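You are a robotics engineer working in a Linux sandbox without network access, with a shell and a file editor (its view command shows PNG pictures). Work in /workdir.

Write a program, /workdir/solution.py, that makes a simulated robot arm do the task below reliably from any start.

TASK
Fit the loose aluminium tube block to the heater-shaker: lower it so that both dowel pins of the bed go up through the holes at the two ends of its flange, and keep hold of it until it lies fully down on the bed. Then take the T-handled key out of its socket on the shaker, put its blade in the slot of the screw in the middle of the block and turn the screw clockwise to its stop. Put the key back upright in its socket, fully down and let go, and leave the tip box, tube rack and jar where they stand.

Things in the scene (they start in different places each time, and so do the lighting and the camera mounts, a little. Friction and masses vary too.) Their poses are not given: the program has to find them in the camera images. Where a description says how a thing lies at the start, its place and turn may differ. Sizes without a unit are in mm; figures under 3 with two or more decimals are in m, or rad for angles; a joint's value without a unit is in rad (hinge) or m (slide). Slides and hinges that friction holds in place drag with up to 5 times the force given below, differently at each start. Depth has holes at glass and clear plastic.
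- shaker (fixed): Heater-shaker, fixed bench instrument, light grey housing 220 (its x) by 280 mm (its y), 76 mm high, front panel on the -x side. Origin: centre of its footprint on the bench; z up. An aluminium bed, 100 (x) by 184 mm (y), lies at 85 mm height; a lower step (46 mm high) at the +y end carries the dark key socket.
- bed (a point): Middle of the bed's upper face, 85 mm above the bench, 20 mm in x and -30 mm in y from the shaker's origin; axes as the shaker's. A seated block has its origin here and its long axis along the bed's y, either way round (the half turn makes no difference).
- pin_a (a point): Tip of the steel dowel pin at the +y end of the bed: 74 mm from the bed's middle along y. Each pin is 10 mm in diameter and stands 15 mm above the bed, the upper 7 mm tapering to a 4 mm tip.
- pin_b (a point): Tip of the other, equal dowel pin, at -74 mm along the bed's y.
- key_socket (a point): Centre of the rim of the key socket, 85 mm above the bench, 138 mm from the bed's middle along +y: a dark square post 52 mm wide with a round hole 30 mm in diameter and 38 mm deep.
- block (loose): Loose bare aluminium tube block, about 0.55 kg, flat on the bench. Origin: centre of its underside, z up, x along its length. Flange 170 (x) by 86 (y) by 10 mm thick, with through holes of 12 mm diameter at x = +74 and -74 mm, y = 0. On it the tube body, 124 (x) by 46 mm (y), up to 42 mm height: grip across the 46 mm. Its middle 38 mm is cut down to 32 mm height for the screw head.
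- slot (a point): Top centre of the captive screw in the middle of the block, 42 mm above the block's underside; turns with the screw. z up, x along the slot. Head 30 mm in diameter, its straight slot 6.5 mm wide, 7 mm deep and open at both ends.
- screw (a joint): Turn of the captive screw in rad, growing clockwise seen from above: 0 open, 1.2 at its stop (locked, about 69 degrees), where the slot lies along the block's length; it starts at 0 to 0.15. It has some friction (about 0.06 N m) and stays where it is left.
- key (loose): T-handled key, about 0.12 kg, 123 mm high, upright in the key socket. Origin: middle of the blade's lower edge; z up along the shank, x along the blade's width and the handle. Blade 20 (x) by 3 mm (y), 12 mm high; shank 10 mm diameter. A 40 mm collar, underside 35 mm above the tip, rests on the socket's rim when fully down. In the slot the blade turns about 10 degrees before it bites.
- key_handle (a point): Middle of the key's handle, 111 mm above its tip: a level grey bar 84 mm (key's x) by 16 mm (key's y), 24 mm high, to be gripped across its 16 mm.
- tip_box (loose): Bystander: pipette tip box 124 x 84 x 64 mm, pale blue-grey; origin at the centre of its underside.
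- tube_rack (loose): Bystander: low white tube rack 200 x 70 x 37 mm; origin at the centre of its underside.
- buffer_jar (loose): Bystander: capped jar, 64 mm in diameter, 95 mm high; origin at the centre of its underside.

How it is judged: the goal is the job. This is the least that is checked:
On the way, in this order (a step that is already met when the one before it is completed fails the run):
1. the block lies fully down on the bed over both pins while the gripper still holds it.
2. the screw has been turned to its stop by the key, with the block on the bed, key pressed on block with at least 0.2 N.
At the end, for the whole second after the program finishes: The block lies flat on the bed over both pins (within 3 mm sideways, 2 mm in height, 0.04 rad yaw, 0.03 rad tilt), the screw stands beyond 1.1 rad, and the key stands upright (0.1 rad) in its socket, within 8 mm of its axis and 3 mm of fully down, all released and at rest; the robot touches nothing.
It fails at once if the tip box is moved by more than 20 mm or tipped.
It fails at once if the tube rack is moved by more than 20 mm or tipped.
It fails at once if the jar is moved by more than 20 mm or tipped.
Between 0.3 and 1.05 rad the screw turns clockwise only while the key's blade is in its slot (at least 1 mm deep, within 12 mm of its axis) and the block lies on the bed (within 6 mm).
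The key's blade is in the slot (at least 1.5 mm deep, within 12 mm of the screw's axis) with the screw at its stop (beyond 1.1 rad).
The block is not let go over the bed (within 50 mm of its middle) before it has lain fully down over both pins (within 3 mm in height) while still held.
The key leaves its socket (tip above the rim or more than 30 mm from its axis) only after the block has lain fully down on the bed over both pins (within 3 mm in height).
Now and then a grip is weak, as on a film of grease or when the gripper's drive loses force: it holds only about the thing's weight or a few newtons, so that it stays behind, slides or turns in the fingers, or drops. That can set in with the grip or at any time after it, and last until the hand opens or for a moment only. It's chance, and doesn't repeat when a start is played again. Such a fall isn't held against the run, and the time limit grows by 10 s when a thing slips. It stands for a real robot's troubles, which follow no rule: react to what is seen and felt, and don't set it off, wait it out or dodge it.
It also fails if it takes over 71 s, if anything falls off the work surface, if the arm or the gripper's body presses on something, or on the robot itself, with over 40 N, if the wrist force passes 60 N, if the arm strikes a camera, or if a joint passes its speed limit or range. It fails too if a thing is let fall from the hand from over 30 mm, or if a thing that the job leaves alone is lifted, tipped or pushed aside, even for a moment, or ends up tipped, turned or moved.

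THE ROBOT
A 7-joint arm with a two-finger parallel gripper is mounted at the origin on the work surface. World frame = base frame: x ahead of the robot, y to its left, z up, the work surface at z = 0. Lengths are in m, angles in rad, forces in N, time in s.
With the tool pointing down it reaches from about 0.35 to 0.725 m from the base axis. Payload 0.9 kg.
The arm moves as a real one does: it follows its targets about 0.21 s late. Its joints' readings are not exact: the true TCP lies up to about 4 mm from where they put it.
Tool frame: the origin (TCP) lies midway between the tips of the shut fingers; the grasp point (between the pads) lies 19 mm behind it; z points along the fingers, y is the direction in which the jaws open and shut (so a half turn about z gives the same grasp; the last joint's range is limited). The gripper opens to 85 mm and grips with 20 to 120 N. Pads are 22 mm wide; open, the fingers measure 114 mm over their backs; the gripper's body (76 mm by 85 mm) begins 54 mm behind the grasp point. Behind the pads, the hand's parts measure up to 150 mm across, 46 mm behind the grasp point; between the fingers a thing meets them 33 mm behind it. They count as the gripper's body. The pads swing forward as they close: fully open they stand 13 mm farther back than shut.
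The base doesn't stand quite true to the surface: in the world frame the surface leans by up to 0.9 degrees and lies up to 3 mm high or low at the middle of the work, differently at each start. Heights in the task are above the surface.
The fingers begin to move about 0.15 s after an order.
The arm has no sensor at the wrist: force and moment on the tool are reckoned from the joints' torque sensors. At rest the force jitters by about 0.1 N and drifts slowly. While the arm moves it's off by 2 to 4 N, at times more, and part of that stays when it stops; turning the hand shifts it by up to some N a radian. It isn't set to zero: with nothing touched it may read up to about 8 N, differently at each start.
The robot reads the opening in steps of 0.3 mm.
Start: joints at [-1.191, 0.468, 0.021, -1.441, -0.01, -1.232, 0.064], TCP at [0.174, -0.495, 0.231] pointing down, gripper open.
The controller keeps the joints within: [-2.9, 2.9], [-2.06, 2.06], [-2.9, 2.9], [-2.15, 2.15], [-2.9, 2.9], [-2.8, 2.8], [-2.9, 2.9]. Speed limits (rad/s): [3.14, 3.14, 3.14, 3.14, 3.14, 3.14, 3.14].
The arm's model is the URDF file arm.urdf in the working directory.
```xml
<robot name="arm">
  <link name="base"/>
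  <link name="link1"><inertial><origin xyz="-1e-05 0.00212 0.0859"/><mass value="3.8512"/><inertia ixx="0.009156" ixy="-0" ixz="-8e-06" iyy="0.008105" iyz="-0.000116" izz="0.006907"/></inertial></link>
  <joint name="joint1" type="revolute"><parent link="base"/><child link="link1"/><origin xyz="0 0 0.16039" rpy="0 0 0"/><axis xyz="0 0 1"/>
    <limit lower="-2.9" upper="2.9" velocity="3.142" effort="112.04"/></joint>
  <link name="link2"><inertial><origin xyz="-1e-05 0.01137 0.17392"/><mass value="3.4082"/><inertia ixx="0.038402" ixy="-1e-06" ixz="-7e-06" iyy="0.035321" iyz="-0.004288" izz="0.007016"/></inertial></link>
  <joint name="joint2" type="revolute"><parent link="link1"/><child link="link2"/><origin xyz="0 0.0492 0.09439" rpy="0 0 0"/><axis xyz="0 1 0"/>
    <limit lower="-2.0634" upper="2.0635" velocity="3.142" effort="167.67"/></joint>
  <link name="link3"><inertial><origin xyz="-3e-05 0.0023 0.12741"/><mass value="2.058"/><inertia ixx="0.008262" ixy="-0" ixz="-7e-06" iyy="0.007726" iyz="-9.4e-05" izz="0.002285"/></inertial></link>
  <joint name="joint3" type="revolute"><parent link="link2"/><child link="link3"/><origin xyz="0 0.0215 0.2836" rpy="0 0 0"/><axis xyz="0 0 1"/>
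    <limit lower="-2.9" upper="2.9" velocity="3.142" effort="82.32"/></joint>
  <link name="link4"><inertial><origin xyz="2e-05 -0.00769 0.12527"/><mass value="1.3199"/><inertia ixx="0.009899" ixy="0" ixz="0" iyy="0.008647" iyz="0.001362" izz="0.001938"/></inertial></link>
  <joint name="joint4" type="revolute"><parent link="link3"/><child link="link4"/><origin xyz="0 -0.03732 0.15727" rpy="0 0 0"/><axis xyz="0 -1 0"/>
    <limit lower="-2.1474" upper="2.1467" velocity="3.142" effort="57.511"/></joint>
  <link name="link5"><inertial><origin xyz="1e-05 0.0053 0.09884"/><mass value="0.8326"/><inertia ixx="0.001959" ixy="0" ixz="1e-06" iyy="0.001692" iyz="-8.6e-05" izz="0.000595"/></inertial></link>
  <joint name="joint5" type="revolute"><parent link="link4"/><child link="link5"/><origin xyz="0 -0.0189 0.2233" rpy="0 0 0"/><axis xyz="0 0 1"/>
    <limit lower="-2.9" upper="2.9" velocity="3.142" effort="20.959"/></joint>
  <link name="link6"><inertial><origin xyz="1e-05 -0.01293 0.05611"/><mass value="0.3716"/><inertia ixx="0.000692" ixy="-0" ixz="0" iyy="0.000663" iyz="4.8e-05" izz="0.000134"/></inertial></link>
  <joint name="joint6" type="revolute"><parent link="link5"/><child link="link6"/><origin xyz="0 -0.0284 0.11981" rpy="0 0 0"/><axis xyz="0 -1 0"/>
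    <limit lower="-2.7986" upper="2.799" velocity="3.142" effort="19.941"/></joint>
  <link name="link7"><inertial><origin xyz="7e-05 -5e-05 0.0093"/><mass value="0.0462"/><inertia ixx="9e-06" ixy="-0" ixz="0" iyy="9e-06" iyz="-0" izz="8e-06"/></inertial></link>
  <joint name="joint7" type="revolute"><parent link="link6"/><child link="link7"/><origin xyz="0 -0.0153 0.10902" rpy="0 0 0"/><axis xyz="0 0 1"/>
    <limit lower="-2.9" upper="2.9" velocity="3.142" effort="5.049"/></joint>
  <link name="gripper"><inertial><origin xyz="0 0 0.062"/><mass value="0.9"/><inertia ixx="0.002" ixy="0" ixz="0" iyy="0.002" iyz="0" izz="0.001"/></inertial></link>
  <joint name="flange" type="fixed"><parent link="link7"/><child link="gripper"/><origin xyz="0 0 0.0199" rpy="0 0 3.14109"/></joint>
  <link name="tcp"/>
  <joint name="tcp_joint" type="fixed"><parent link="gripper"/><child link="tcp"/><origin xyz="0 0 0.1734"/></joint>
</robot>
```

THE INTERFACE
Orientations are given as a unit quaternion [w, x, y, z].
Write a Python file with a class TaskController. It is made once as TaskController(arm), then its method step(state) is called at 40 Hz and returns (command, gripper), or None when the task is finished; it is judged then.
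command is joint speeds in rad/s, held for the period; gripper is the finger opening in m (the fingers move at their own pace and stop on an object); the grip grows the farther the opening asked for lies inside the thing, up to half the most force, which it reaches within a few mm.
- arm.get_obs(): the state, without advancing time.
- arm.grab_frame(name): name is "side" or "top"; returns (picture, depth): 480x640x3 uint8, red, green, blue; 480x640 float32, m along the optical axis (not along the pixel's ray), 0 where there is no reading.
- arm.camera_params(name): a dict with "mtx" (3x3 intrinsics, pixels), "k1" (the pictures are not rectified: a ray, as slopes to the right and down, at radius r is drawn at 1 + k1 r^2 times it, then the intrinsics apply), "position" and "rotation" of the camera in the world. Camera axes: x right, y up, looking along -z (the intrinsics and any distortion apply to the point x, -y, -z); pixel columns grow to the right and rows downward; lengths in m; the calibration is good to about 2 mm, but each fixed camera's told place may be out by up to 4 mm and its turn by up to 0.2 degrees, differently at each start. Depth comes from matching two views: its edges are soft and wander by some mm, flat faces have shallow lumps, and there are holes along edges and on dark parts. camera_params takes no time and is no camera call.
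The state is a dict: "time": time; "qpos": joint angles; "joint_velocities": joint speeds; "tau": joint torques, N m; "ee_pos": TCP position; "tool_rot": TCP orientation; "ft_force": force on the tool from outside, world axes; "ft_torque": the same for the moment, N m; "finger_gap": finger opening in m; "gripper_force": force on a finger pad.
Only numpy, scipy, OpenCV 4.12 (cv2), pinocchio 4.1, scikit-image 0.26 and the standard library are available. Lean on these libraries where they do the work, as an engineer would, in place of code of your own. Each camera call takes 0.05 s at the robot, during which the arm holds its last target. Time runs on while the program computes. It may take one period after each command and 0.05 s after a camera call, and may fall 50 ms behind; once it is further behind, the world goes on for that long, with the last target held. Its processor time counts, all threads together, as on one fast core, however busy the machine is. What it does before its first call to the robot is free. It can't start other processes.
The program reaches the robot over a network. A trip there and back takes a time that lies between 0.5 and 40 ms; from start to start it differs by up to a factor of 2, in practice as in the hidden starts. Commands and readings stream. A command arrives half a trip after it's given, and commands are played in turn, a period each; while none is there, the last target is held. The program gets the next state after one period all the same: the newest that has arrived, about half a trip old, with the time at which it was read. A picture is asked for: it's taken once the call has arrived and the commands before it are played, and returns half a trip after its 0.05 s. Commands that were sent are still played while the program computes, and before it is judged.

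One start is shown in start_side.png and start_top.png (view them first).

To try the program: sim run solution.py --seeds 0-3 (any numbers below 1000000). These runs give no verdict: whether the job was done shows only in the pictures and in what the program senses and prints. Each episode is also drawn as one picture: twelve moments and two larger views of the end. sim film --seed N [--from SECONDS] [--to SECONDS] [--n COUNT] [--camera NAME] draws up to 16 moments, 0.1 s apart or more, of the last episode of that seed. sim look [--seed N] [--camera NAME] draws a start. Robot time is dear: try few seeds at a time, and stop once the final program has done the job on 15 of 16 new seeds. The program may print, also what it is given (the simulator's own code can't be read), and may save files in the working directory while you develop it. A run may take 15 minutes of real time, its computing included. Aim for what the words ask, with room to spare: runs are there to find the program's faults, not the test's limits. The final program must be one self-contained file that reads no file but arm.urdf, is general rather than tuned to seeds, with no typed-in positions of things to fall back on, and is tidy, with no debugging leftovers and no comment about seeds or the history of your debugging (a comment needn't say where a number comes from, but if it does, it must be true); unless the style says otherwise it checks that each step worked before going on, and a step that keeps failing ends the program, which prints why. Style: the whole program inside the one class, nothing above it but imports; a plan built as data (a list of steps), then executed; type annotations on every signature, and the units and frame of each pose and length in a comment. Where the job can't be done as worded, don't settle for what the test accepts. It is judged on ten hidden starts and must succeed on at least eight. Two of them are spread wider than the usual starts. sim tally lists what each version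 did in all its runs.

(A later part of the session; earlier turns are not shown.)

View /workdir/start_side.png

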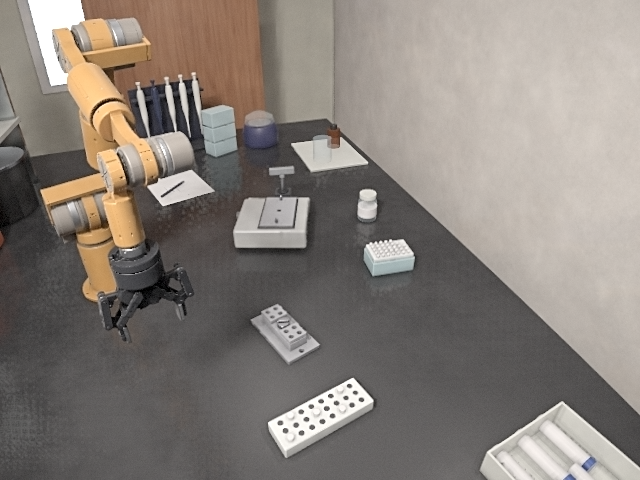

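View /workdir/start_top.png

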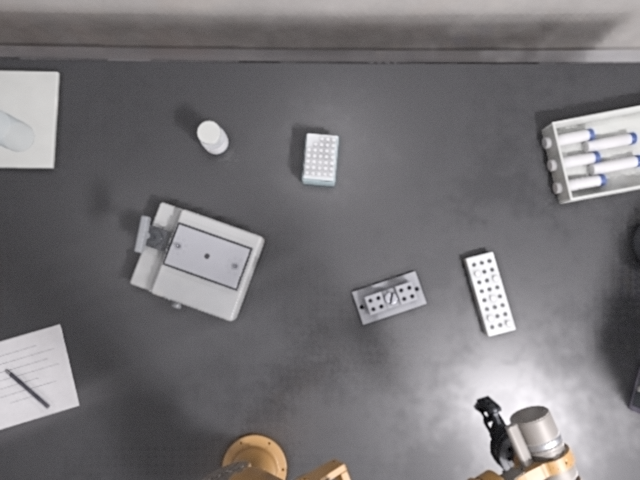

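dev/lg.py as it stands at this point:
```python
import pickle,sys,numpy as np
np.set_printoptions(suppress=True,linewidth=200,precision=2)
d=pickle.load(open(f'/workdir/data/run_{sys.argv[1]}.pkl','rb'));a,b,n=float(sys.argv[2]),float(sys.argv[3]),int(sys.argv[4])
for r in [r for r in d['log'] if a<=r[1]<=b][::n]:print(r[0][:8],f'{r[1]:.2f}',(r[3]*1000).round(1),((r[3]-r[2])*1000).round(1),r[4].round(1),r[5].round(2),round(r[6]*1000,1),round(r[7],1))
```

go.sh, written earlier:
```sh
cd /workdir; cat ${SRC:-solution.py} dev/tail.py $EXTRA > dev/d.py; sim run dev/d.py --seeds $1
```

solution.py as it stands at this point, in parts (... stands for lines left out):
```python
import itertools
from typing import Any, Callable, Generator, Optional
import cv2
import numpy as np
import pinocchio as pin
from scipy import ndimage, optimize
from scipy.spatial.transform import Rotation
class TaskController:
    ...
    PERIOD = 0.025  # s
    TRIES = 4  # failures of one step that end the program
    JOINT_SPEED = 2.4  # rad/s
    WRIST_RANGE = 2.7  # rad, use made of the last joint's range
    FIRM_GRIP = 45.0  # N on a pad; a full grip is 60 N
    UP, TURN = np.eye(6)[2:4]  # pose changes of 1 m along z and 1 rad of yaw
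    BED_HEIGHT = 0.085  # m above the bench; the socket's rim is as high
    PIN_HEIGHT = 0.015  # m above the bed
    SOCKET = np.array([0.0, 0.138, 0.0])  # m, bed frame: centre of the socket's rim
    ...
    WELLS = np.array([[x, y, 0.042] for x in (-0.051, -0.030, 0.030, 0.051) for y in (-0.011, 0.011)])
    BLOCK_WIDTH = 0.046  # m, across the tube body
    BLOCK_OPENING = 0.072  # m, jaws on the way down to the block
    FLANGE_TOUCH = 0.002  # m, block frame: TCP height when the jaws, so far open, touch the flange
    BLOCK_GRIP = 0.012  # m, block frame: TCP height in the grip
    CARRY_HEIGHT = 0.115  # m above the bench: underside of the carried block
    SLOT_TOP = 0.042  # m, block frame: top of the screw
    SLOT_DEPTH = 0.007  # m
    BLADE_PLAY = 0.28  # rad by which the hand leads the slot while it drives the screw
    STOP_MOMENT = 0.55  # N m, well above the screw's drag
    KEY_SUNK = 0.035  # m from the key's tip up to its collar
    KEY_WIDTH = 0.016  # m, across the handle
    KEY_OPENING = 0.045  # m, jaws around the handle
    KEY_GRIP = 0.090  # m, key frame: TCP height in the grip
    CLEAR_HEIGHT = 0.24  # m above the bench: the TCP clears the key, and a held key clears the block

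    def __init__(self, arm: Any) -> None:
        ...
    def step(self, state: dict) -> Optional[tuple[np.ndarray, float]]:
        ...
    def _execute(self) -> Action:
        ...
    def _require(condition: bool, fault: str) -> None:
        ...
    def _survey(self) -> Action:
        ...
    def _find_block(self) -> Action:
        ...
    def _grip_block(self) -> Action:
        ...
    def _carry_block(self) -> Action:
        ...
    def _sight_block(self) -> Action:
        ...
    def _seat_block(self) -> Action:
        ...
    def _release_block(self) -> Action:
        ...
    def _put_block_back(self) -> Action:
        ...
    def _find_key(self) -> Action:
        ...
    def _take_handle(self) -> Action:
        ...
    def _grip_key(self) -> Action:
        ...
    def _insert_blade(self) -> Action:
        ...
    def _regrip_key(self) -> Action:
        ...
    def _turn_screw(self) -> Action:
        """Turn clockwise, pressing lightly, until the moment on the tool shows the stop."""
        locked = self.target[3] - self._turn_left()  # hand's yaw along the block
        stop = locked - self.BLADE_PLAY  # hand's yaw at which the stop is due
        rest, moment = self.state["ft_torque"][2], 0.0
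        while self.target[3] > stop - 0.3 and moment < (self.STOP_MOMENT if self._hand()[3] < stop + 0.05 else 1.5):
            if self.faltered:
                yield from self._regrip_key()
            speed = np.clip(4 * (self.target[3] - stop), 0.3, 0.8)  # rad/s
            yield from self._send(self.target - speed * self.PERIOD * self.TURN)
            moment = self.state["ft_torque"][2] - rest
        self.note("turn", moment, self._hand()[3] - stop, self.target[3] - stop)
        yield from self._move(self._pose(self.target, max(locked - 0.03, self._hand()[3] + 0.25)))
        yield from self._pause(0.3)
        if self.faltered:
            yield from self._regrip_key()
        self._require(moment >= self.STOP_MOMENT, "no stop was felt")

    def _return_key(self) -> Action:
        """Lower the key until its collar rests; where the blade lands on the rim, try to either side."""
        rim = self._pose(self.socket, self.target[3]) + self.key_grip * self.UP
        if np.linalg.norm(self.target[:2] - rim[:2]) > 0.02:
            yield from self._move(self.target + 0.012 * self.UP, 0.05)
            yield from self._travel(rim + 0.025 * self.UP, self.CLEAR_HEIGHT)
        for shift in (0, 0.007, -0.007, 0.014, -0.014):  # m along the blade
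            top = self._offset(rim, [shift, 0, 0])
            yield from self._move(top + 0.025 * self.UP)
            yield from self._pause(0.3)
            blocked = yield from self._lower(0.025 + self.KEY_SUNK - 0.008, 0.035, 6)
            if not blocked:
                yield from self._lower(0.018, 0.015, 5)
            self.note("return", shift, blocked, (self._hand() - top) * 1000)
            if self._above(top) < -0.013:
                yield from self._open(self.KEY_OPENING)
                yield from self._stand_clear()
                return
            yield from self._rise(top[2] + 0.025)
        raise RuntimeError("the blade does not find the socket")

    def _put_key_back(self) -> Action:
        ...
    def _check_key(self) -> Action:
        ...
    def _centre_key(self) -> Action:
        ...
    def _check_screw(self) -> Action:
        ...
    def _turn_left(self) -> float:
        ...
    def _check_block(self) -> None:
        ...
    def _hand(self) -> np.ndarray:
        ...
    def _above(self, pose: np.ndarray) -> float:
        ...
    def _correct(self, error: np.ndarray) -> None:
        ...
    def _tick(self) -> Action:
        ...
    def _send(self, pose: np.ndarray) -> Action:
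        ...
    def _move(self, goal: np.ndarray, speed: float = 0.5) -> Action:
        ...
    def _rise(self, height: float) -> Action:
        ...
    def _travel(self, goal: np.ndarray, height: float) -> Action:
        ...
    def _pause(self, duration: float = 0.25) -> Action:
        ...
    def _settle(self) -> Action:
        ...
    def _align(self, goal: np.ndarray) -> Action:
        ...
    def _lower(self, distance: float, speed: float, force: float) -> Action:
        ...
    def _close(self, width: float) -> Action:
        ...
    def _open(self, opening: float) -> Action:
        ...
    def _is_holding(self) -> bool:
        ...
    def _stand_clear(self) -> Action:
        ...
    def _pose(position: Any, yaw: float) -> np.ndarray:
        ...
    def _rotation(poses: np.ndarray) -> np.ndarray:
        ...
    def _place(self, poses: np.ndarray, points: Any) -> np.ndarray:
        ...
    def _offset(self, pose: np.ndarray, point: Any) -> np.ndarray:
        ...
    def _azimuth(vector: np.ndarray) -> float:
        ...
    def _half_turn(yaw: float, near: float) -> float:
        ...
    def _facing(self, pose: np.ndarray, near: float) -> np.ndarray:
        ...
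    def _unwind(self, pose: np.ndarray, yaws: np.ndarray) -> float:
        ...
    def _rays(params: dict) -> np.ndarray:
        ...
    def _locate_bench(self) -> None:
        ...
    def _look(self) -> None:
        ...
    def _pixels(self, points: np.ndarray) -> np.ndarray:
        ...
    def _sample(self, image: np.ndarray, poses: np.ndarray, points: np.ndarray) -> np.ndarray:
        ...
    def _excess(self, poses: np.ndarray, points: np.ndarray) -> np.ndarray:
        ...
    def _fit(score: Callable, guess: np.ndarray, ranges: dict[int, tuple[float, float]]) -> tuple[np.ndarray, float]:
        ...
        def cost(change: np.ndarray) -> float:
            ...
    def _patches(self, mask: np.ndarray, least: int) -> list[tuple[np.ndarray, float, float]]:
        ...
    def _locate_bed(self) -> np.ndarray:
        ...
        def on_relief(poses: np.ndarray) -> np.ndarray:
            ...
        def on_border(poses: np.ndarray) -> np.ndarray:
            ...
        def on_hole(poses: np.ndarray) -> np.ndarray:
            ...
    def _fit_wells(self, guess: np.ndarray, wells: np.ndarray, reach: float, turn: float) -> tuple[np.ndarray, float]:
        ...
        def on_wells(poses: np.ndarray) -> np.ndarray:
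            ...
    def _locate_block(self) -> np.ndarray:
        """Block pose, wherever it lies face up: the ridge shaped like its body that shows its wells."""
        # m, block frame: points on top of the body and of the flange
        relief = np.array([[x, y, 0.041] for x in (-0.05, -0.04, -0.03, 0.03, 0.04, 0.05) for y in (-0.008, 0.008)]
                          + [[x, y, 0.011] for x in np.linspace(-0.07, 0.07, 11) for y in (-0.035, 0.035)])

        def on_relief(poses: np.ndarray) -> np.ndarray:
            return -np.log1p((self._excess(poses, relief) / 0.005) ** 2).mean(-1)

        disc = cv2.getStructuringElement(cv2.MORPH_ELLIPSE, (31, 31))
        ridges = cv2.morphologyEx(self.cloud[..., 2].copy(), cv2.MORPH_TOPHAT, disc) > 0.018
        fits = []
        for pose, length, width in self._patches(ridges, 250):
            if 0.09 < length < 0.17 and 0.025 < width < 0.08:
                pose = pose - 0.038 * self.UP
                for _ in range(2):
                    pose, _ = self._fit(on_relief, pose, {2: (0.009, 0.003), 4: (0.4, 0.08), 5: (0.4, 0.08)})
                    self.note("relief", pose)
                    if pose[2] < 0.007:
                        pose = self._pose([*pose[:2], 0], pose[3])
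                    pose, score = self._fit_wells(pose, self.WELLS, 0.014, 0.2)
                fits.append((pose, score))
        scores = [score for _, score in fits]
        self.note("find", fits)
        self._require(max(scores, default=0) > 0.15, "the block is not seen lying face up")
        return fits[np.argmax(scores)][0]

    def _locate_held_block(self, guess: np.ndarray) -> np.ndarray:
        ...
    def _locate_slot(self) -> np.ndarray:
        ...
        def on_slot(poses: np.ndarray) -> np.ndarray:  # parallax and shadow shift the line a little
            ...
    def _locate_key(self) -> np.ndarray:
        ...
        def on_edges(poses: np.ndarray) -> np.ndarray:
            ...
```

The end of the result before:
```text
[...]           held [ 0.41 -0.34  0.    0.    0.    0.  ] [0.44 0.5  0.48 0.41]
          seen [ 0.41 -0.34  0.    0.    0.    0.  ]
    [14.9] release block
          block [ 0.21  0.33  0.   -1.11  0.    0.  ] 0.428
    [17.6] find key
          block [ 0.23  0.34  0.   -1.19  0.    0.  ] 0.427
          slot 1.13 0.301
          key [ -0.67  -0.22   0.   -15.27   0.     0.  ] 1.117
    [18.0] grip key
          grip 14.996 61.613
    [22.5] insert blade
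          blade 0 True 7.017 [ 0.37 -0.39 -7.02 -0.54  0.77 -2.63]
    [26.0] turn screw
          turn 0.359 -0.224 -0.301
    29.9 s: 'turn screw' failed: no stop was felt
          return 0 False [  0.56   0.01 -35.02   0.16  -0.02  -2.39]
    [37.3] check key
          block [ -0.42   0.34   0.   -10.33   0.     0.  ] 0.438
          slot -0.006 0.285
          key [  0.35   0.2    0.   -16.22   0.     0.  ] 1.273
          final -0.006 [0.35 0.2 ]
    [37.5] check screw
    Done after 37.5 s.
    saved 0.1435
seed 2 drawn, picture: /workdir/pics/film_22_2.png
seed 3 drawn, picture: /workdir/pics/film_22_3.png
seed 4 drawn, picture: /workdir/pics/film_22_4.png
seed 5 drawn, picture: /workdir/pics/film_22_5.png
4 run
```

```bash
cd /workdir; python dev/lg.py 0.1435 25.9 30 4; echo; python dev/lg.py 0.1442 24.5 34 6
cat > dev/pv.py <<'E'
import pickle,sys,cv2,numpy as np
ims=[]
for tag in sys.argv[1:]:
    d=pickle.load(open(f'/workdir/data/run_{tag}.pkl','rb'));P=[p for p in d['pics'] if p[1]=='top']
    ims.append(np.vstack([cv2.resize(p[2][170:290,80:260,::-1],None,fx=3,fy=3,interpolation=cv2.INTER_CUBIC) for p in (P[1],P[-1])]))
cv2.imwrite('/workdir/dev/a.png',np.hstack(ims))
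E
python dev/pv.py 0.1350 0.1442 0.1491
```

View /workdir/dev/a.png

```text
insert b 25.91 [ 584.5  162.6  211.  -596.1    0.8   -2.6] [ 0.7 -0.1  1.6 -0.5  0.8 -2.6] [-3.6 -4.7 10.7] [-1.39  1.05  0.24] 15.3 62.3
turn scr 26.01 [ 584.5  162.5  211.  -596.1    0.8   -2.6] [ 0.7 -0.2  1.6 19.5  0.8 -2.6] [-3.4 -4.8 10.7] [-1.4   1.02  0.22] 15.3 62.3
turn scr 26.11 [ 584.5  162.6  211.  -596.4    0.8   -2.6] [ 0.7 -0.1  1.6 99.1  0.8 -2.6] [-3.4 -4.7 10.5] [-1.43  1.    0.22] 15.3 62.3
turn scr 26.21 [ 584.6  162.6  211.  -622.9    0.9   -2.8] [  0.8  -0.1   1.6 152.7   0.9  -2.8] [-1.3 -4.   9.9] [-1.26  0.33  0.08] 15.0 62.3
turn scr 26.31 [ 584.7  162.6  211.  -675.5    1.    -3.4] [  0.9  -0.1   1.6 180.    1.   -3.4] [-1.6 -4.3  9.3] [-1.44  0.5   0.21] 15.0 62.2
turn scr 26.41 [ 584.8  162.6  211.  -743.     1.1   -3.6] [  1.   -0.1   1.6 192.6   1.1  -3.6] [ 1.  -3.6 10.1] [-1.02 -0.26 -0.29] 15.0 62.2
turn scr 26.51 [ 584.7  162.6  211.  -817.     0.9   -3.4] [  0.9  -0.1   1.6 198.6   0.9  -3.4] [-1.1 -4.7 11.5] [-1.16  0.27 -0.11] 15.3 62.5
turn scr 26.61 [ 584.7  162.6  211.  -893.8    0.9   -3.4] [  1.   -0.1   1.6 201.7   0.9  -3.4] [-0.7 -3.9 11. ] [-1.05  0.15 -0.07] 15.3 62.9
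turn scr 26.71 [ 584.7  162.6  211.  -972.9    0.9   -3.4] [  1.   -0.1   1.6 202.7   0.9  -3.4] [-1.3 -4.  11.2] [-0.98  0.29  0.03] 15.3 62.9
turn scr 26.81 [  584.8   162.6   211.  -1052.4     1.     -3.5] [  1.   -0.1   1.6 203.1   1.   -3.5] [-2.4 -3.5 10.6] [-0.93  0.65  0.25] 15.3 62.9
turn scr 26.91 [  584.8   162.6   211.  -1132.3     1.     -3.5] [  1.   -0.1   1.6 203.3   1.   -3.5] [-0.3 -3.   9.9] [-0.96  0.15 -0.09] 15.3 62.9
turn scr 27.01 [  584.8   162.6   211.  -1212.2     1.     -3.5] [  1.   -0.1   1.6 203.3   1.   -3.5] [-0.  -4.   8.9] [-1.43  0.17 -0.29] 15.3 62.8
turn scr 27.11 [  584.8   162.6   211.  -1292.2     1.     -3.5] [  1.   -0.1   1.6 203.4   1.   -3.5] [ 2.2 -3.9 10.7] [-1.04 -0.71 -0.62] 15.3 62.8
turn scr 27.21 [  584.8   162.7   211.  -1372.2     1.     -3.6] [  1.   -0.    1.6 203.4   1.   -3.6] [-0.3 -3.9  9.6] [-1.3   0.17 -0.3 ] 15.3 62.8
turn scr 27.31 [  584.8   162.7   211.  -1452.1     1.1    -3.6] [  1.   -0.    1.6 203.4   1.1  -3.6] [ 0.  -3.8  9.8] [-1.16  0.01 -0.34] 15.3 62.8
turn scr 27.41 [  584.8   162.7   211.  -1532.1     1.1    -3.6] [  1.   -0.    1.6 203.4   1.1  -3.6] [-0.8 -2.8  9.5] [-0.83  0.33 -0.06] 15.3 62.8
turn scr 27.51 [  584.8   162.7   211.  -1612.1     1.1    -3.7] [  1.   -0.    1.6 203.4   1.1  -3.7] [ 1.1 -3.7 10.4] [-1.05 -0.39 -0.51] 15.3 62.8
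turn scr 27.61 [  584.9   162.7   211.  -1692.1     1.1    -3.8] [  1.1  -0.    1.6 188.8   1.1  -3.8] [ 1.1 -4.1  8.9] [-1.28 -0.14 -0.57] 15.3 62.8
turn scr 27.71 [  584.9   162.7   211.  -1769.4     1.2    -3.8] [  1.1  -0.    1.6 154.4   1.2  -3.8] [ 1.4 -3.   8.8] [-0.93 -0.26 -0.39] 15.3 62.8
turn scr 27.81 [  584.9   162.7   211.  -1835.7     1.2    -3.9] [  1.1   0.    1.6 118.8   1.2  -3.9] [ 1.8 -3.7  8.4] [-1.15 -0.31 -0.55] 15.3 62.8
turn scr 27.91 [  584.9   162.7   211.  -1887.3     1.2    -4. ] [ 1.1  0.   1.6 97.1  1.2 -4. ] [ 1.4 -4.3  9.1] [-1.35 -0.3  -0.69] 15.3 62.8
turn scr 28.01 [  584.9   162.7   211.  -1928.      1.2    -4. ] [ 1.1 -0.   1.6 86.4  1.2 -4. ] [ 2.8 -3.3  9.9] [-0.94 -0.87 -0.53] 15.3 62.8
turn scr 28.11 [  585.    162.7   211.  -1962.8     1.2    -4.1] [ 1.2  0.   1.6 81.6  1.2 -4.1] [ 2.  -4.   9.3] [-1.21 -0.52 -0.63] 15.3 62.8
turn scr 28.21 [  585.    162.7   211.1 -1994.8     1.3    -4.1] [ 1.2  0.   1.6 79.7  1.3 -4.1] [ 2.  -3.9  7.4] [-1.28 -0.12 -0.59] 15.3 62.8
turn scr 28.31 [  585.    162.7   211.  -2024.9     1.2    -4.1] [ 1.2  0.   1.6 79.6  1.2 -4.1] [ 2.7 -3.2  7.9] [-1.01 -0.44 -0.29] 15.3 63.3
turn scr 28.41 [  584.9   162.7   211.  -2054.4     1.2    -4.1] [ 1.2 -0.   1.6 80.   1.2 -4.1] [ 1.7 -3.6 10.9] [-1.02 -0.7  -0.15] 15.3 64.1
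turn scr 28.51 [  585.    162.7   211.1 -2083.8     1.2    -4.1] [ 1.2  0.   1.6 80.6  1.2 -4.1] [ 1.4 -4.2 10.9] [-1.23 -0.59 -0.25] 15.3 65.1
turn scr 28.61 [  584.9   162.7   211.  -2113.      1.3    -4.1] [ 1.2  0.   1.6 81.4  1.3 -4.1] [ 1.  -1.7 11.5] [-0.44 -0.56  0.41] 15.3 66.4
turn scr 28.71 [  584.9   162.8   211.  -2142.4     1.3    -4.1] [ 1.2  0.1  1.6 82.   1.3 -4.1] [ 1.3 -2.2 10.3] [-0.67 -0.37  0.24] 15.3 67.6
turn scr 28.81 [  584.9   162.9   211.  -2171.4     1.5    -4.1] [ 1.1  0.2  1.6 83.   1.5 -4.1] [ 1.7 -4.3 10.3] [-1.34 -0.37 -0.01] 15.3 69.4
turn scr 28.91 [  584.9   163.    211.  -2200.4     1.5    -4.1] [ 1.1  0.3  1.6 84.   1.5 -4.1] [ 0.8 -2.6 10.9] [-0.75 -0.17  0.54] 15.3 71.6
turn scr 29.01 [  584.9   163.    211.  -2229.5     1.6    -4. ] [ 1.1  0.3  1.6 74.6  1.6 -4. ] [ 0.6 -3.  10.9] [-0.88  0.03  0.58] 15.3 73.8
turn scr 29.11 [  584.8   163.1   211.  -2258.      1.7    -3.9] [  1.1   0.4   1.6 -12.9   1.7  -3.9] [ 0.1 -2.5 12.6] [-0.72 -0.07  0.63] 15.3 74.5
turn scr 29.21 [  584.8   163.3   211.  -2267.      1.9    -3.9] [   1.     0.6    1.6 -134.5    1.9   -3.9] [ 0.6 -2.2 12.6] [-0.67 -0.1   0.47] 15.3 73.0
turn scr 29.31 [  584.8   163.3   211.  -2231.9     2.     -3.9] [   1.     0.6    1.6 -235.     2.    -3.9] [ 0.2 -0.7 13.1] [-0.18 -0.16  0.36] 15.3 67.9
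turn scr 29.41 [  584.8   163.5   211.  -2152.6     2.7    -3.8] [   1.     0.8    1.6 -283.7    2.7   -3.8] [ 0.5 -2.5 11.4] [-0.8   0.04 -0.51] 15.3 64.6
turn scr 29.51 [  584.8   163.5   211.  -2045.9     2.6    -3.7] [   1.     0.8    1.5 -266.7    2.6   -3.7] [ 0.6 -2.5 10.4] [-0.89  0.05 -0.7 ] 15.3 62.9
turn scr 29.61 [  584.8   163.4   211.  -1935.2     2.4    -3.7] [   1.     0.7    1.6 -179.7    2.4   -3.7] [ 0.8 -2.7 10.6] [-0.84 -0.02 -0.62] 15.3 62.5
turn scr 29.71 [  584.8   163.3   211.  -1847.7     2.4    -3.8] [  1.    0.6   1.6 -92.1   2.4  -3.8] [ 0.7 -4.3 12.8] [-1.18 -0.48 -0.86] 15.3 62.4
turn scr 29.81 [  584.8   163.3   211.  -1797.9     2.4    -3.8] [  1.    0.6   1.6 -42.3   2.4  -3.8] [ 0.  -3.8 11.7] [-1.12 -0.07 -0.73] 15.3 62.4
turn scr 29.91 [  584.8   163.3   211.  -1774.      2.4    -3.8] [  1.    0.6   1.4 -18.5   2.4  -3.8] [ 0.3 -4.7 11.9] [-1.37 -0.13 -0.9 ] 15.3 62.4

insert b 24.50 [ 539.5  117.1  210.2 -388.1    0.5   -2.6] [ 0.7 -0.   1.6 -0.3  0.5 -2.6] [-1.7  0.4 10.4] [-0.06  0.64  0.04] 15.3 62.8
turn scr 24.65 [ 539.6  117.1  210.1 -388.2    0.6   -2.8] [ 0.7 -0.   1.6 19.7  0.6 -2.8] [-2.2  0.5 11.5] [-0.03  0.73  0.04] 15.3 62.9
turn scr 24.80 [ 539.6  117.1  210.1 -395.9    0.6   -2.9] [  0.8  -0.    1.6 131.9   0.6  -2.9] [-1.2  0.6 10. ] [0.06 0.58 0.06] 15.3 62.9
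turn scr 24.95 [ 539.8  117.2  210.2 -462.7    0.7   -3.4] [  1.   -0.    1.6 185.1   0.7  -3.4] [ 0.6  1.1 11. ] [0.04 0.06 0.08] 15.3 62.8
turn scr 25.10 [ 539.9  117.2  210.2 -565.7    0.7   -3.7] [  1.   -0.    1.6 202.1   0.7  -3.7] [-1.3  0.5 11.3] [-0.12  0.15  0.03] 15.3 62.8
turn scr 25.25 [ 539.9  117.1  210.2 -680.6    0.7   -3.7] [  1.   -0.1   1.6 207.2   0.7  -3.7] [ 0.5  0.5 10.1] [-0.15  0.14  0.17] 15.3 62.8
turn scr 25.40 [ 539.9  117.   210.2 -799.5    0.7   -3.7] [  1.1  -0.2   1.6 208.4   0.7  -3.7] [-1.  -0.6 11.5] [-0.28  0.27  0.1 ] 15.3 62.8
turn scr 25.55 [ 539.9  116.9  210.2 -919.2    0.6   -3.6] [  1.   -0.2   1.6 208.6   0.6  -3.6] [-0.4 -0.1 10.3] [-0.23  0.33  0.15] 15.3 62.9
turn scr 25.70 [  539.9   116.9   210.2 -1039.2     0.6    -3.6] [  1.   -0.3   1.6 208.7   0.6  -3.6] [ 0.1 -2.9 12.7] [-0.54  0.32  0.15] 15.3 62.9
turn scr 25.85 [  539.9   116.9   210.2 -1159.2     0.6    -3.5] [  1.   -0.3   1.6 208.6   0.6  -3.5] [ 1.1 -3.6 12. ] [-0.58  0.38  0.21] 15.3 63.0
turn scr 26.00 [  539.8   116.8   210.2 -1279.2     0.6    -3.5] [  1.   -0.3   1.6 208.6   0.6  -3.5] [-1.9 -1.1  9.4] [-0.36  0.66  0.12] 15.3 63.0
turn scr 26.15 [  539.8   116.8   210.2 -1399.2     0.6    -3.4] [  1.   -0.3   1.6 208.6   0.6  -3.4] [ 0.1 -0.1 11.7] [-0.4   0.63  0.21] 15.3 63.1
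turn scr 26.30 [  539.8   116.8   210.2 -1518.8     0.6    -3.4] [  1.   -0.3   1.6 177.4   0.6  -3.4] [-2.8 -2.  11.4] [-0.52  0.89  0.11] 15.3 63.1
turn scr 26.45 [  539.8   116.8   210.1 -1624.2     0.5    -3.4] [  1.   -0.4   1.6 121.8   0.5  -3.4] [-2.3 -0.6 12.3] [-0.47  0.94  0.13] 15.3 63.2
turn scr 26.60 [  539.8   116.8   210.1 -1698.5     0.5    -3.3] [ 1.  -0.4  1.6 92.5  0.5 -3.3] [-2.1 -2.5 13.4] [-0.64  0.98  0.16] 15.3 63.2
turn scr 26.75 [  539.8   116.8   210.1 -1752.7     0.6    -3.3] [ 1.  -0.3  1.6 83.2  0.6 -3.3] [-3.1 -3.  11.5] [-0.54  1.06  0.21] 15.3 63.3
turn scr 26.90 [  539.8   116.8   210.1 -1799.4     0.6    -3.2] [ 0.9 -0.3  1.6 81.6  0.6 -3.2] [-1.9 -3.3 13.4] [-0.56  1.01  0.45] 15.3 63.4
turn scr 27.05 [  539.8   116.9   210.1 -1844.      0.6    -3.2] [ 0.9 -0.3  1.6 71.8  0.6 -3.2] [-2.5 -1.4 13.4] [-0.32  1.09  0.6 ] 15.3 63.8
turn scr 27.20 [  539.8   116.9   210.1 -1881.9     0.6    -3.2] [  0.9  -0.3   1.6 -68.2   0.6  -3.2] [-2.6 -2.6 12.4] [-0.29  1.09  0.77] 15.3 64.4
turn scr 27.35 [  539.7   116.9   210.1 -1856.6     0.7    -3.2] [   0.9   -0.3    1.6 -205.2    0.7   -3.2] [-3.6 -2.4 13. ] [-0.21  1.18  0.48] 15.3 63.6
turn scr 27.50 [  539.8   116.9   210.1 -1748.9     0.6    -3.3] [   0.9   -0.3    1.6 -199.6    0.6   -3.3] [-3.6 -1.4 12. ] [-0.27  1.02  0.07] 15.3 63.2
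turn scr 27.65 [  539.9   116.9   210.2 -1631.4     0.7    -3.7] [  1.1  -0.3   1.6 -84.8   0.7  -3.7] [ 1.3 -2.1  9.8] [-0.14  0.    0.08] 15.3 62.8
turn scr 27.80 [  539.9   116.9   210.2 -1573.6     0.8    -3.8] [  1.1  -0.2   1.6 -27.    0.8  -3.8] [ 0.2 -1.6  9.7] [-0.06  0.02  0.02] 15.3 62.8
return k 27.95 [  540.    116.9   210.2 -1555.      0.8    -3.8] [ 1.1 -0.2 -1.5 -8.4  0.8 -3.8] [ 0.7 -2.9 11.5] [-0.22 -0.01  0.04] 15.3 62.8
return k 28.10 [  540.    116.9   210.2 -1549.7     0.8    -3.8] [ 1.2 -0.2 -8.3 -3.1  0.8 -3.8] [ 0.1 -2.2  9.4] [-0.16  0.05  0.02] 15.3 62.7
return k 28.25 [  538.3   116.5   211.3 -1548.     -1.1     3.3] [ -0.5  -0.7 -10.7  -1.5  -1.1   3.3] [ 3.4 -2.4 -2.1] [-0.12 -0.53  0.1 ] 15.3 61.0
return k 28.40 [  538.3   116.5   216.9 -1547.7    -1.2     3.6] [ -0.5  -0.7 -18.1  -1.1  -1.2   3.6] [ 2.1  0.4 -1.2] [ 0.03 -0.12  0.08] 15.3 61.1
return k 28.55 [  538.7   116.6   226.5 -1547.6    -0.6     1.5] [ -0.1  -0.6 -13.5  -1.   -0.6   1.5] [ 2.2 -0.4 -1.7] [-0.   -0.14  0.1 ] 15.3 61.1
return k 28.70 [  539.5   116.7   236.4 -1547.6     0.3    -2. ] [ 1.1 -7.1 -3.6 -1.   0.3 -2. ] [ 1.9  1.4 -1.2] [ 0.1  -0.12  0.07] 15.3 61.1
return k 28.85 [  539.3   118.1   239.6 -1549.3     0.2    -1.7] [  2.6 -34.8  -0.4  -2.7   0.2  -1.7] [ 2.  -1.2 -2. ] [-0.06 -0.12  0.08] 15.3 61.1
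return k 29.00 [  538.7   134.7   242.9 -1550.5     1.9    -5.5] [  4.2 -58.1   2.9  -3.9   1.9  -5.5] [ 2.1 -1.2  1.9] [-0.2  -0.1   0.08] 15.3 61.1
return k 29.15 [  537.    166.7   242.9 -1548.5     2.8    -4.8] [  4.8 -63.9   2.9  -2.    2.8  -4.8] [ 2.5  1.9 -2.6] [ 0.17 -0.17  0.09] 15.3 61.1
return k 29.30 [  534.9   204.2   242.9 -1546.9     3.9    -4.2] [  3.9 -48.9   2.9  -0.3   3.9  -4.2] [ 0.3 -0.3 -0.2] [-0.03 -0.    0.01] 15.3 61.1
return k 29.45 [  532.7   235.5   242.7 -1545.2     4.7    -3.7] [  1.8 -19.3   8.8   1.4   4.7  -3.7] [ 2.7  1.6 -0.6] [ 0.11 -0.16  0.11] 15.3 61.1
return k 29.60 [  531.1   249.5   239.6 -1545.3     2.1    -1.4] [ 0.3 -5.3 26.3  1.3  2.1 -1.4] [ 1.7  0.7 -0.6] [ 0.03 -0.08  0.09] 15.3 61.1
return k 29.75 [  532.8   253.8   228.  -1547.1     3.2    -5.3] [ 2.  -1.  27.1 -0.6  3.2 -5.3] [ 2.1  0.8 -0.7] [ 0.05 -0.12  0.07] 15.3 61.1
return k 29.90 [  531.5   254.    210.8 -1547.8     0.4    -0.5] [ 0.6 -0.8  9.9 -1.2  0.4 -0.5] [ 2.8 -1.  -0.2] [-0.12 -0.14  0.12] 15.3 61.1
return k 30.05 [  531.3   254.3   204.  -1547.5     0.1    -0.6] [ 0.5 -0.5  3.2 -0.9  0.1 -0.6] [2.7 0.7 0.6] [-0.03 -0.15  0.11] 15.3 61.1
return k 30.20 [  531.5   254.7   202.5 -1547.1     0.7    -1.8] [ 0.6 -0.1  6.1 -0.6  0.7 -1.8] [ 1.4 -0.6  0.5] [-0.09 -0.07  0.06] 15.3 61.1
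return k 30.35 [  531.5   254.8   200.1 -1546.9     0.9    -2.3] [ 0.7  0.1  8.9 -0.3  0.9 -2.3] [ 2.3 -0.8 -1.6] [-0.02 -0.14  0.1 ] 15.3 61.1
return k 30.50 [  531.3   254.8   195.4 -1546.9     0.6    -1.6] [ 0.5  0.   9.4 -0.3  0.6 -1.6] [ 0.6 -0.9 -2.6] [ 0.   -0.04  0.04] 15.3 61.1
return k 30.65 [  531.3   254.8   190.3 -1546.8     0.4    -1.4] [ 0.4  0.   9.5 -0.2  0.4 -1.4] [ 1.   0.3 -0.9] [ 0.03 -0.05  0.04] 15.3 61.1
return k 30.80 [  531.3   254.8   185.1 -1546.7     0.4    -1.4] [ 0.4  0.   9.6 -0.2  0.4 -1.4] [1.1 1.  0.1] [ 0.01 -0.06  0.04] 15.3 61.1
return k 30.95 [  531.3   254.9   179.9 -1546.7     0.4    -1.4] [ 0.4  0.1  9.6 -0.1  0.4 -1.4] [1.5 0.5 0.8] [-0.05 -0.08  0.06] 15.3 61.1
return k 31.10 [  531.3   254.9   174.6 -1546.6     0.4    -1.4] [ 0.4  0.1  9.6 -0.   0.4 -1.4] [ 2.5  0.1 -1.3] [ 0.03 -0.16  0.1 ] 15.3 61.1
return k 31.25 [  531.2   254.9   169.4 -1546.6     0.4    -1.4] [ 0.4  0.1  9.6  0.   0.4 -1.4] [ 1.1 -0.5 -1.3] [-0.02 -0.07  0.05] 15.3 61.1
return k 31.40 [  531.2   255.    164.1 -1546.5     0.4    -1.4] [ 0.4  0.2  9.6  0.1  0.4 -1.4] [ 1.3  1.1 -1.1] [ 0.07 -0.08  0.04] 15.3 61.1
return k 31.55 [  531.2   255.    158.9 -1546.5     0.4    -1.4] [ 0.4  0.2  9.6  0.1  0.4 -1.4] [ 1.4  1.  -1.5] [ 0.08 -0.08  0.05] 15.3 61.1
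return k 31.70 [  531.2   255.    153.7 -1546.4     0.4    -1.3] [ 0.4  0.2  4.8  0.2  0.4 -1.3] [ 1.5 -0.  -0.8] [-0.02 -0.09  0.06] 15.3 61.1
return k 31.85 [  531.1   255.    150.6 -1546.4     0.2    -1. ] [ 0.3  0.2  1.7  0.2  0.2 -1. ] [ 1.1 -1.4 -0.1] [-0.14 -0.06  0.06] 15.3 61.1
return k 32.00 [  531.2   255.1   149.8 -1546.4     0.5    -1.5] [ 0.4  0.3  3.2  0.2  0.5 -1.5] [ 2.5  0.1 -1. ] [ 0.01 -0.15  0.1 ] 15.3 61.1
return k 32.15 [  531.3   255.1   148.6 -1546.4     0.7    -1.7] [ 0.4  0.3  4.3  0.2  0.7 -1.7] [ 2.2 -0.3 -1.2] [-0.02 -0.14  0.09] 15.3 61.1
return k 32.30 [  531.2   255.1   146.5 -1546.4     0.5    -1.5] [ 0.4  0.3  4.4  0.2  0.5 -1.5] [ 0.1  0.1 -2. ] [ 0.05 -0.01  0.  ] 15.3 61.1
return k 32.45 [  531.2   255.1   144.3 -1546.4     0.5    -1.4] [ 0.3  0.3  4.5  0.2  0.5 -1.4] [ 0.2 -0.8 -1.2] [-0.03 -0.01  0.01] 15.3 61.1
return k 32.60 [  531.2   255.1   142.1 -1546.3     0.5    -1.4] [ 0.3  0.3  4.5  0.3  0.5 -1.4] [ 0.6 -1.9 -0.9] [-0.12 -0.02  0.03] 15.3 61.1
return k 32.75 [  531.3   255.1   140.8 -1546.1     0.3    -1.7] [ 0.4  0.3  1.6  0.5  0.3 -1.7] [-2.9 -1.3  9.7] [-0.14  0.7   0.05] 15.3 62.5
return k 32.90 [  531.3   255.1   140.8 -1546.1     0.4    -1.8] [ 0.5  0.3  1.6  0.5  0.4 -1.8] [-3.4 -2.1 12.2] [-0.21  0.84  0.07] 15.3 62.9
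return k 33.05 [  531.3   255.1   140.8 -1546.1     0.4    -1.9] [ 0.5  0.3  1.6  0.5  0.4 -1.9] [-3.4 -1.9 12.2] [-0.21  0.84  0.06] 15.3 62.9
return k 33.20 [  531.6   255.2   140.2 -1546.      0.8    -2.8] [ 0.7  0.4  1.   0.6  0.8 -2.8] [ 0.9 -1.2  0.2] [-0.08 -0.05  0.04] 27.4 0.0
return k 33.35 [  531.4   255.3   139.8 -1545.9     0.6    -2.1] [ 0.5  0.5  0.6  0.7  0.6 -2.1] [ 1.3 -0.4 -0.1] [-0.01 -0.09  0.05] 45.0 0.0
return k 33.50 [  531.4   255.2   139.8 -1545.9     0.6    -2. ] [  0.5   0.5 -12.3   0.7   0.6  -2. ] [ 1.2 -0.5 -0.2] [-0.02 -0.07  0.06] 45.0 0.0
return k 33.65 [  529.2   254.    141.2 -1545.9    -3.6     5.6] [ -1.7  -0.8 -38.3   0.7  -3.6   5.6] [ 0.2  0.6 -1. ] [0.03 0.01 0.01] 45.0 0.0
return k 33.80 [  530.1   254.4   160.3 -1546.2    -2.9     3.9] [ -0.7  -0.4 -43.5   0.4  -2.9   3.9] [2.6 0.3 0.9] [-0.02 -0.15  0.11] 45.0 0.0
return k 33.95 [  531.1   254.7   185.3 -1546.6    -1.4     0.9] [  0.2  -0.1 -24.7   0.   -1.4   0.9] [2.3 0.2 0.6] [ 0.01 -0.14  0.09] 45.0 0.0
```

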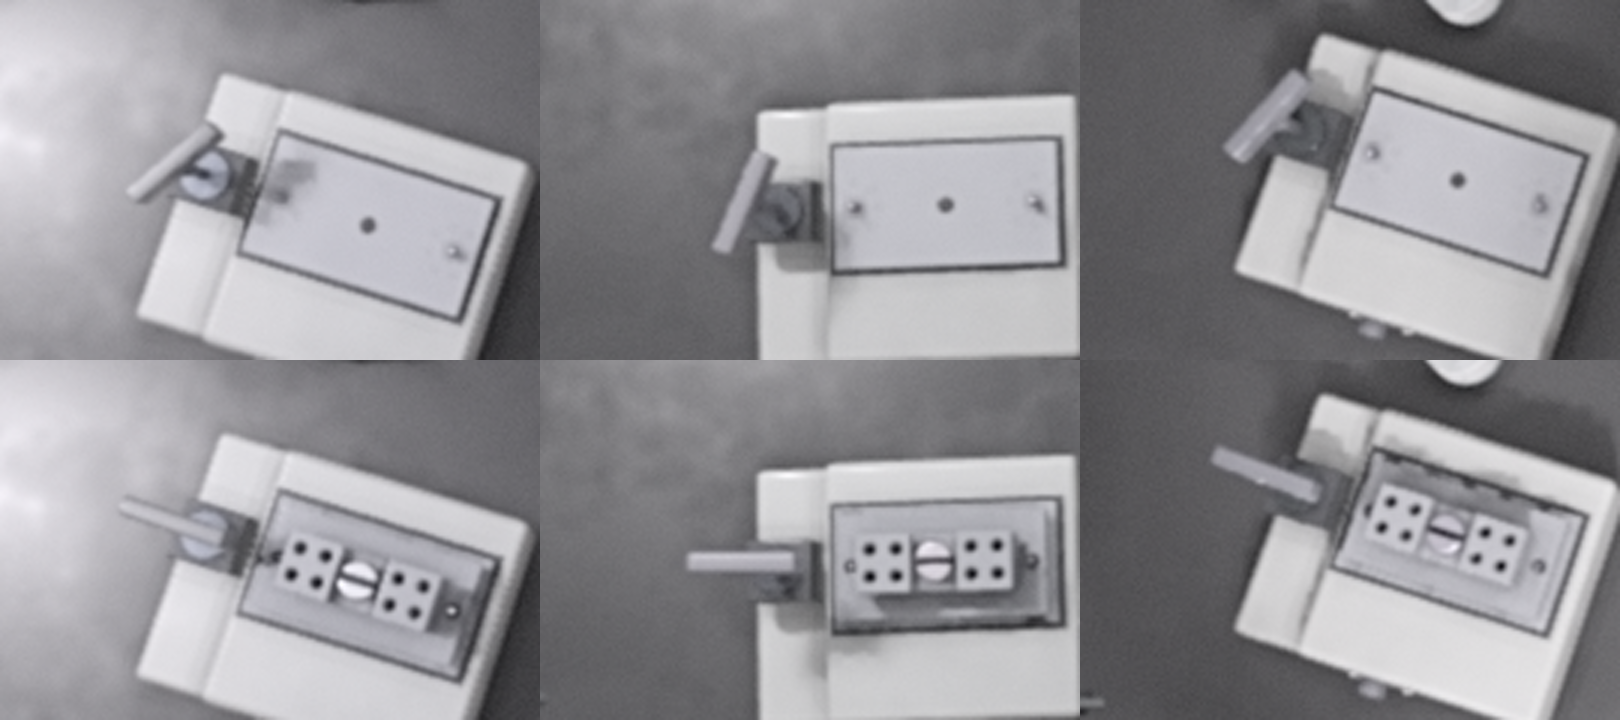

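```bash
cd /workdir; python - <<'E'
s=open('solution.py').read()
s=s.replace("    STOP_MOMENT = 0.55  # N m, well above the screw's drag\n","    STOP_LOAD = 3.0  # N the pad force rises by at the stop, well above what the screw's drag causes\n")
a=s.index('        """Turn clockwise, pressing');b=s.index("    def _return_key")
s=s[:a]+'''        """Turn clockwise, pressing lightly, until the handle levers on the pads at the stop."""
        locked = self.target[3] - self._turn_left()  # hand's yaw along the block
        stop = locked - self.BLADE_PLAY  # hand's yaw at which the stop is due
        rest, load = self.state["gripper_force"], 0.0  # N
        while self.target[3] > stop - 0.3 and load < self.STOP_LOAD * (1 if self._hand()[3] < stop + 0.05 else 4):
            if self.faltered:
                yield from self._regrip_key()
                rest = self.state["gripper_force"]
            speed = np.clip(4 * (self.target[3] - stop), 0.3, 0.8)  # rad/s
            yield from self._send(self.target - speed * self.PERIOD * self.TURN)
            load = self.state["gripper_force"] - rest
        self.note("turn", load, self._hand()[3] - stop, self.target[3] - stop)
        yield from self._move(self._pose(self.target, max(locked - 0.03, self._hand()[3] + 0.25)))
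        yield from self._pause(0.3)
        if self.faltered:
            yield from self._regrip_key()
        self._require(load >= self.STOP_LOAD, "no stop was felt")

'''+s[b:]
s=s.replace('''                    self.note("relief", pose)\n''','').replace("if 0.09 < length < 0.17 and 0.025 < width < 0.08:","if 0.09 < length < 0.17 and 0.025 < width < 0.08 and pose[2] < 0.18:")
s=s.replace('self.note("find", fits)','self.note("find", [f for f in fits if f[1] > 0.05])')
open('solution.py','w').write(s)
E
cat > dev/inj.py <<'E'

_T2 = TaskController
class TaskController(_T2):
    # development only: open the jaws for a moment at a chosen point
    def step(self, s):
        r = super().step(s)
        if r is None: return r
        if not hasattr(self,'_inj'):
            import json
            tab=json.load(open('dev/inj.json')); self._inj=tab.get('%.4f'%abs(self.cameras['top']['position'][1]),['',0,0]); self._t0=None
        name,delay,dur=self._inj
        if self._t0 is None and self._cur==name: self._t0=s['time']+delay
        if self._t0 is not None and self._t0<=s['time']<self._t0+dur:
            if not hasattr(self,'_g'): self._g=s['finger_gap']+0.003; print('   INJECT',s['time'])
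            return r[0], self._g
        return r
E
echo '{"0.1350":["sight block",0.5,0.4],"0.1442":["carry block",0.55,0.4],"0.1491":["carry block",0.3,0.4]}' > dev/inj.json
EXTRA=dev/inj.py sh dev/go.sh 2-4 | grep -v -E "^ +(held|bed|key|block|slot|seen) "
```

```text
seed 2: ran (54.4 s, 0.34 s of it while the program computed)
  peaks (forces smoothed over 0.04 s; joint_speed as a share of its limit): {'wrist_N': 22.49, 'joint_speed': 0.54}
  printed:
    [0.1] survey
    [0.5] find block
          find [(array([ 0.42, -0.13,  0.  ,  0.55,  0.  ,  0.  ]), 0.45170461837496223)]
    [0.7] grip block
          touch -2.933
          grip 44.662 62.439
    [7.6] carry block
    [8.7] sight block
       INJECT 9.2333
       !!! weak 9.41 sight block 37.9 45.3
    10.0 s: 'sight block' failed: it slipped from the fingers
       !!! weak ends 9.99 sight block 0.8 40.4
    [17.0] find block
          find [(array([ 0.42, -0.13,  0.  ,  0.42,  0.  ,  0.  ]), 0.4611428396031442)]
    [17.3] grip block
          touch 0.004
          grip 44.662 62.616
    [24.1] carry block
    [25.2] sight block
          calib [ 1.6  -1.05] [-2.86  0.25]
    [27.4] seat block
          seat True 0.386 [ 0.14 -0.44  0.39 -0.09 -0.55 -1.91]
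    [30.8] release block
    [33.5] find key
    [33.8] grip key
          grip 14.996 62.342
    [38.3] insert blade
          blade 0 True 6.934 [ 0.3  -0.6  -6.93 -0.27  0.62 -2.53]
    [41.8] turn screw
          turn 3.215 -0.182 -0.256
    [45.6] return key
          return 0 False [  0.52   0.13 -35.09   0.14   0.33  -1.8 ]
    [52.9] check key
          final -0.008 [ 4.07 -0.2 ]
    [53.1] check screw
    Done after 53.1 s.
    saved 0.1350
seed 3: ran (48.38 s, 0.38 s of it while the program computed)
  peaks (forces smoothed over 0.04 s; joint_speed as a share of its limit): {'wrist_N': 26.2, 'joint_speed': 0.73}
  printed:
    [0.1] survey
    [0.5] find block
          find [(array([ 0.57, -0.34,  0.  ,  1.25,  0.  ,  0.  ]), 0.4330356526032807)]
    [0.8] grip block
          touch 0.584
          grip 44.662 65.394
    [7.6] carry block
       INJECT 8.1167
       !!! weak 8.32 carry block 6.4 46.0
    8.8 s: 'carry block' failed: it slipped from the fingers
       !!! weak ends 8.77 carry block 0.0 39.4
    [11.2] find block
          find [(array([ 0.56, -0.12,  0.  ,  0.97,  0.  ,  0.  ]), 0.42414705427832056)]
    [11.4] grip block
          touch 0.534
          grip 44.662 64.311
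    [18.5] carry block
    [19.6] sight block
          calib [-2.37 -4.5 ] [3.61 0.02]
    [21.8] seat block
          seat True 1.589 [ 0.14 -0.07  1.59  0.45 -0.02 -1.73]
    [24.9] release block
    [27.7] find key
    [28.1] grip key
          grip 15.322 61.548
    [32.4] insert blade
          blade 0 True 7.649 [ 0.44 -0.26 -7.65  0.16  0.76 -2.82]
    [36.0] turn screw
          turn 3.084 -0.126 -0.203
    [39.5] return key
          return 0 False [  0.39   0.46 -35.03   0.7    0.64  -1.73]
    [46.8] check key
          final -0.01 [1.36 1.77]
    [47.0] check screw
    Done after 47.0 s.
    saved 0.1442
seed 4: ran (14.37 s, 0.42 s of it while the program computed)
  peaks (forces smoothed over 0.04 s; joint_speed as a share of its limit): {'wrist_N': 13.22, 'joint_speed': 0.31}
  printed:
    [0.1] survey
    [0.5] find block
          find [(array([ 0.57, -0.13,  0.  ,  0.65,  0.  ,  0.  ]), 0.40177995233719277)]
    [0.8] grip block
          touch 1.212
          grip 44.662 64.633
    [7.8] carry block
       INJECT 8.0917
       !!! weak 8.29 carry block 0.0 46.6
    8.7 s: 'carry block' failed: it slipped from the fingers
       !!! weak ends 8.74 carry block 0.0 38.1
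    [11.1] find block
          find []
    11.1 s: 'find block' failed: the block is not seen lying face up
    [11.6] find block
          find []
    11.6 s: 'find block' failed: the block is not seen lying face up
    [12.1] find block
          find []
    12.1 s: 'find block' failed: the block is not seen lying face up
    [12.5] find block
          find []
    12.5 s: 'find block' failed: the block is not seen lying face up
    Stopped: 'find block' failed 4 times.
    saved 0.1491
seed 2 drawn, picture: /workdir/pics/film_25_2.png
seed 3 drawn, picture: /workdir/pics/film_25_3.png
seed 4 drawn, picture: /workdir/pics/film_25_4.png
3 run
```

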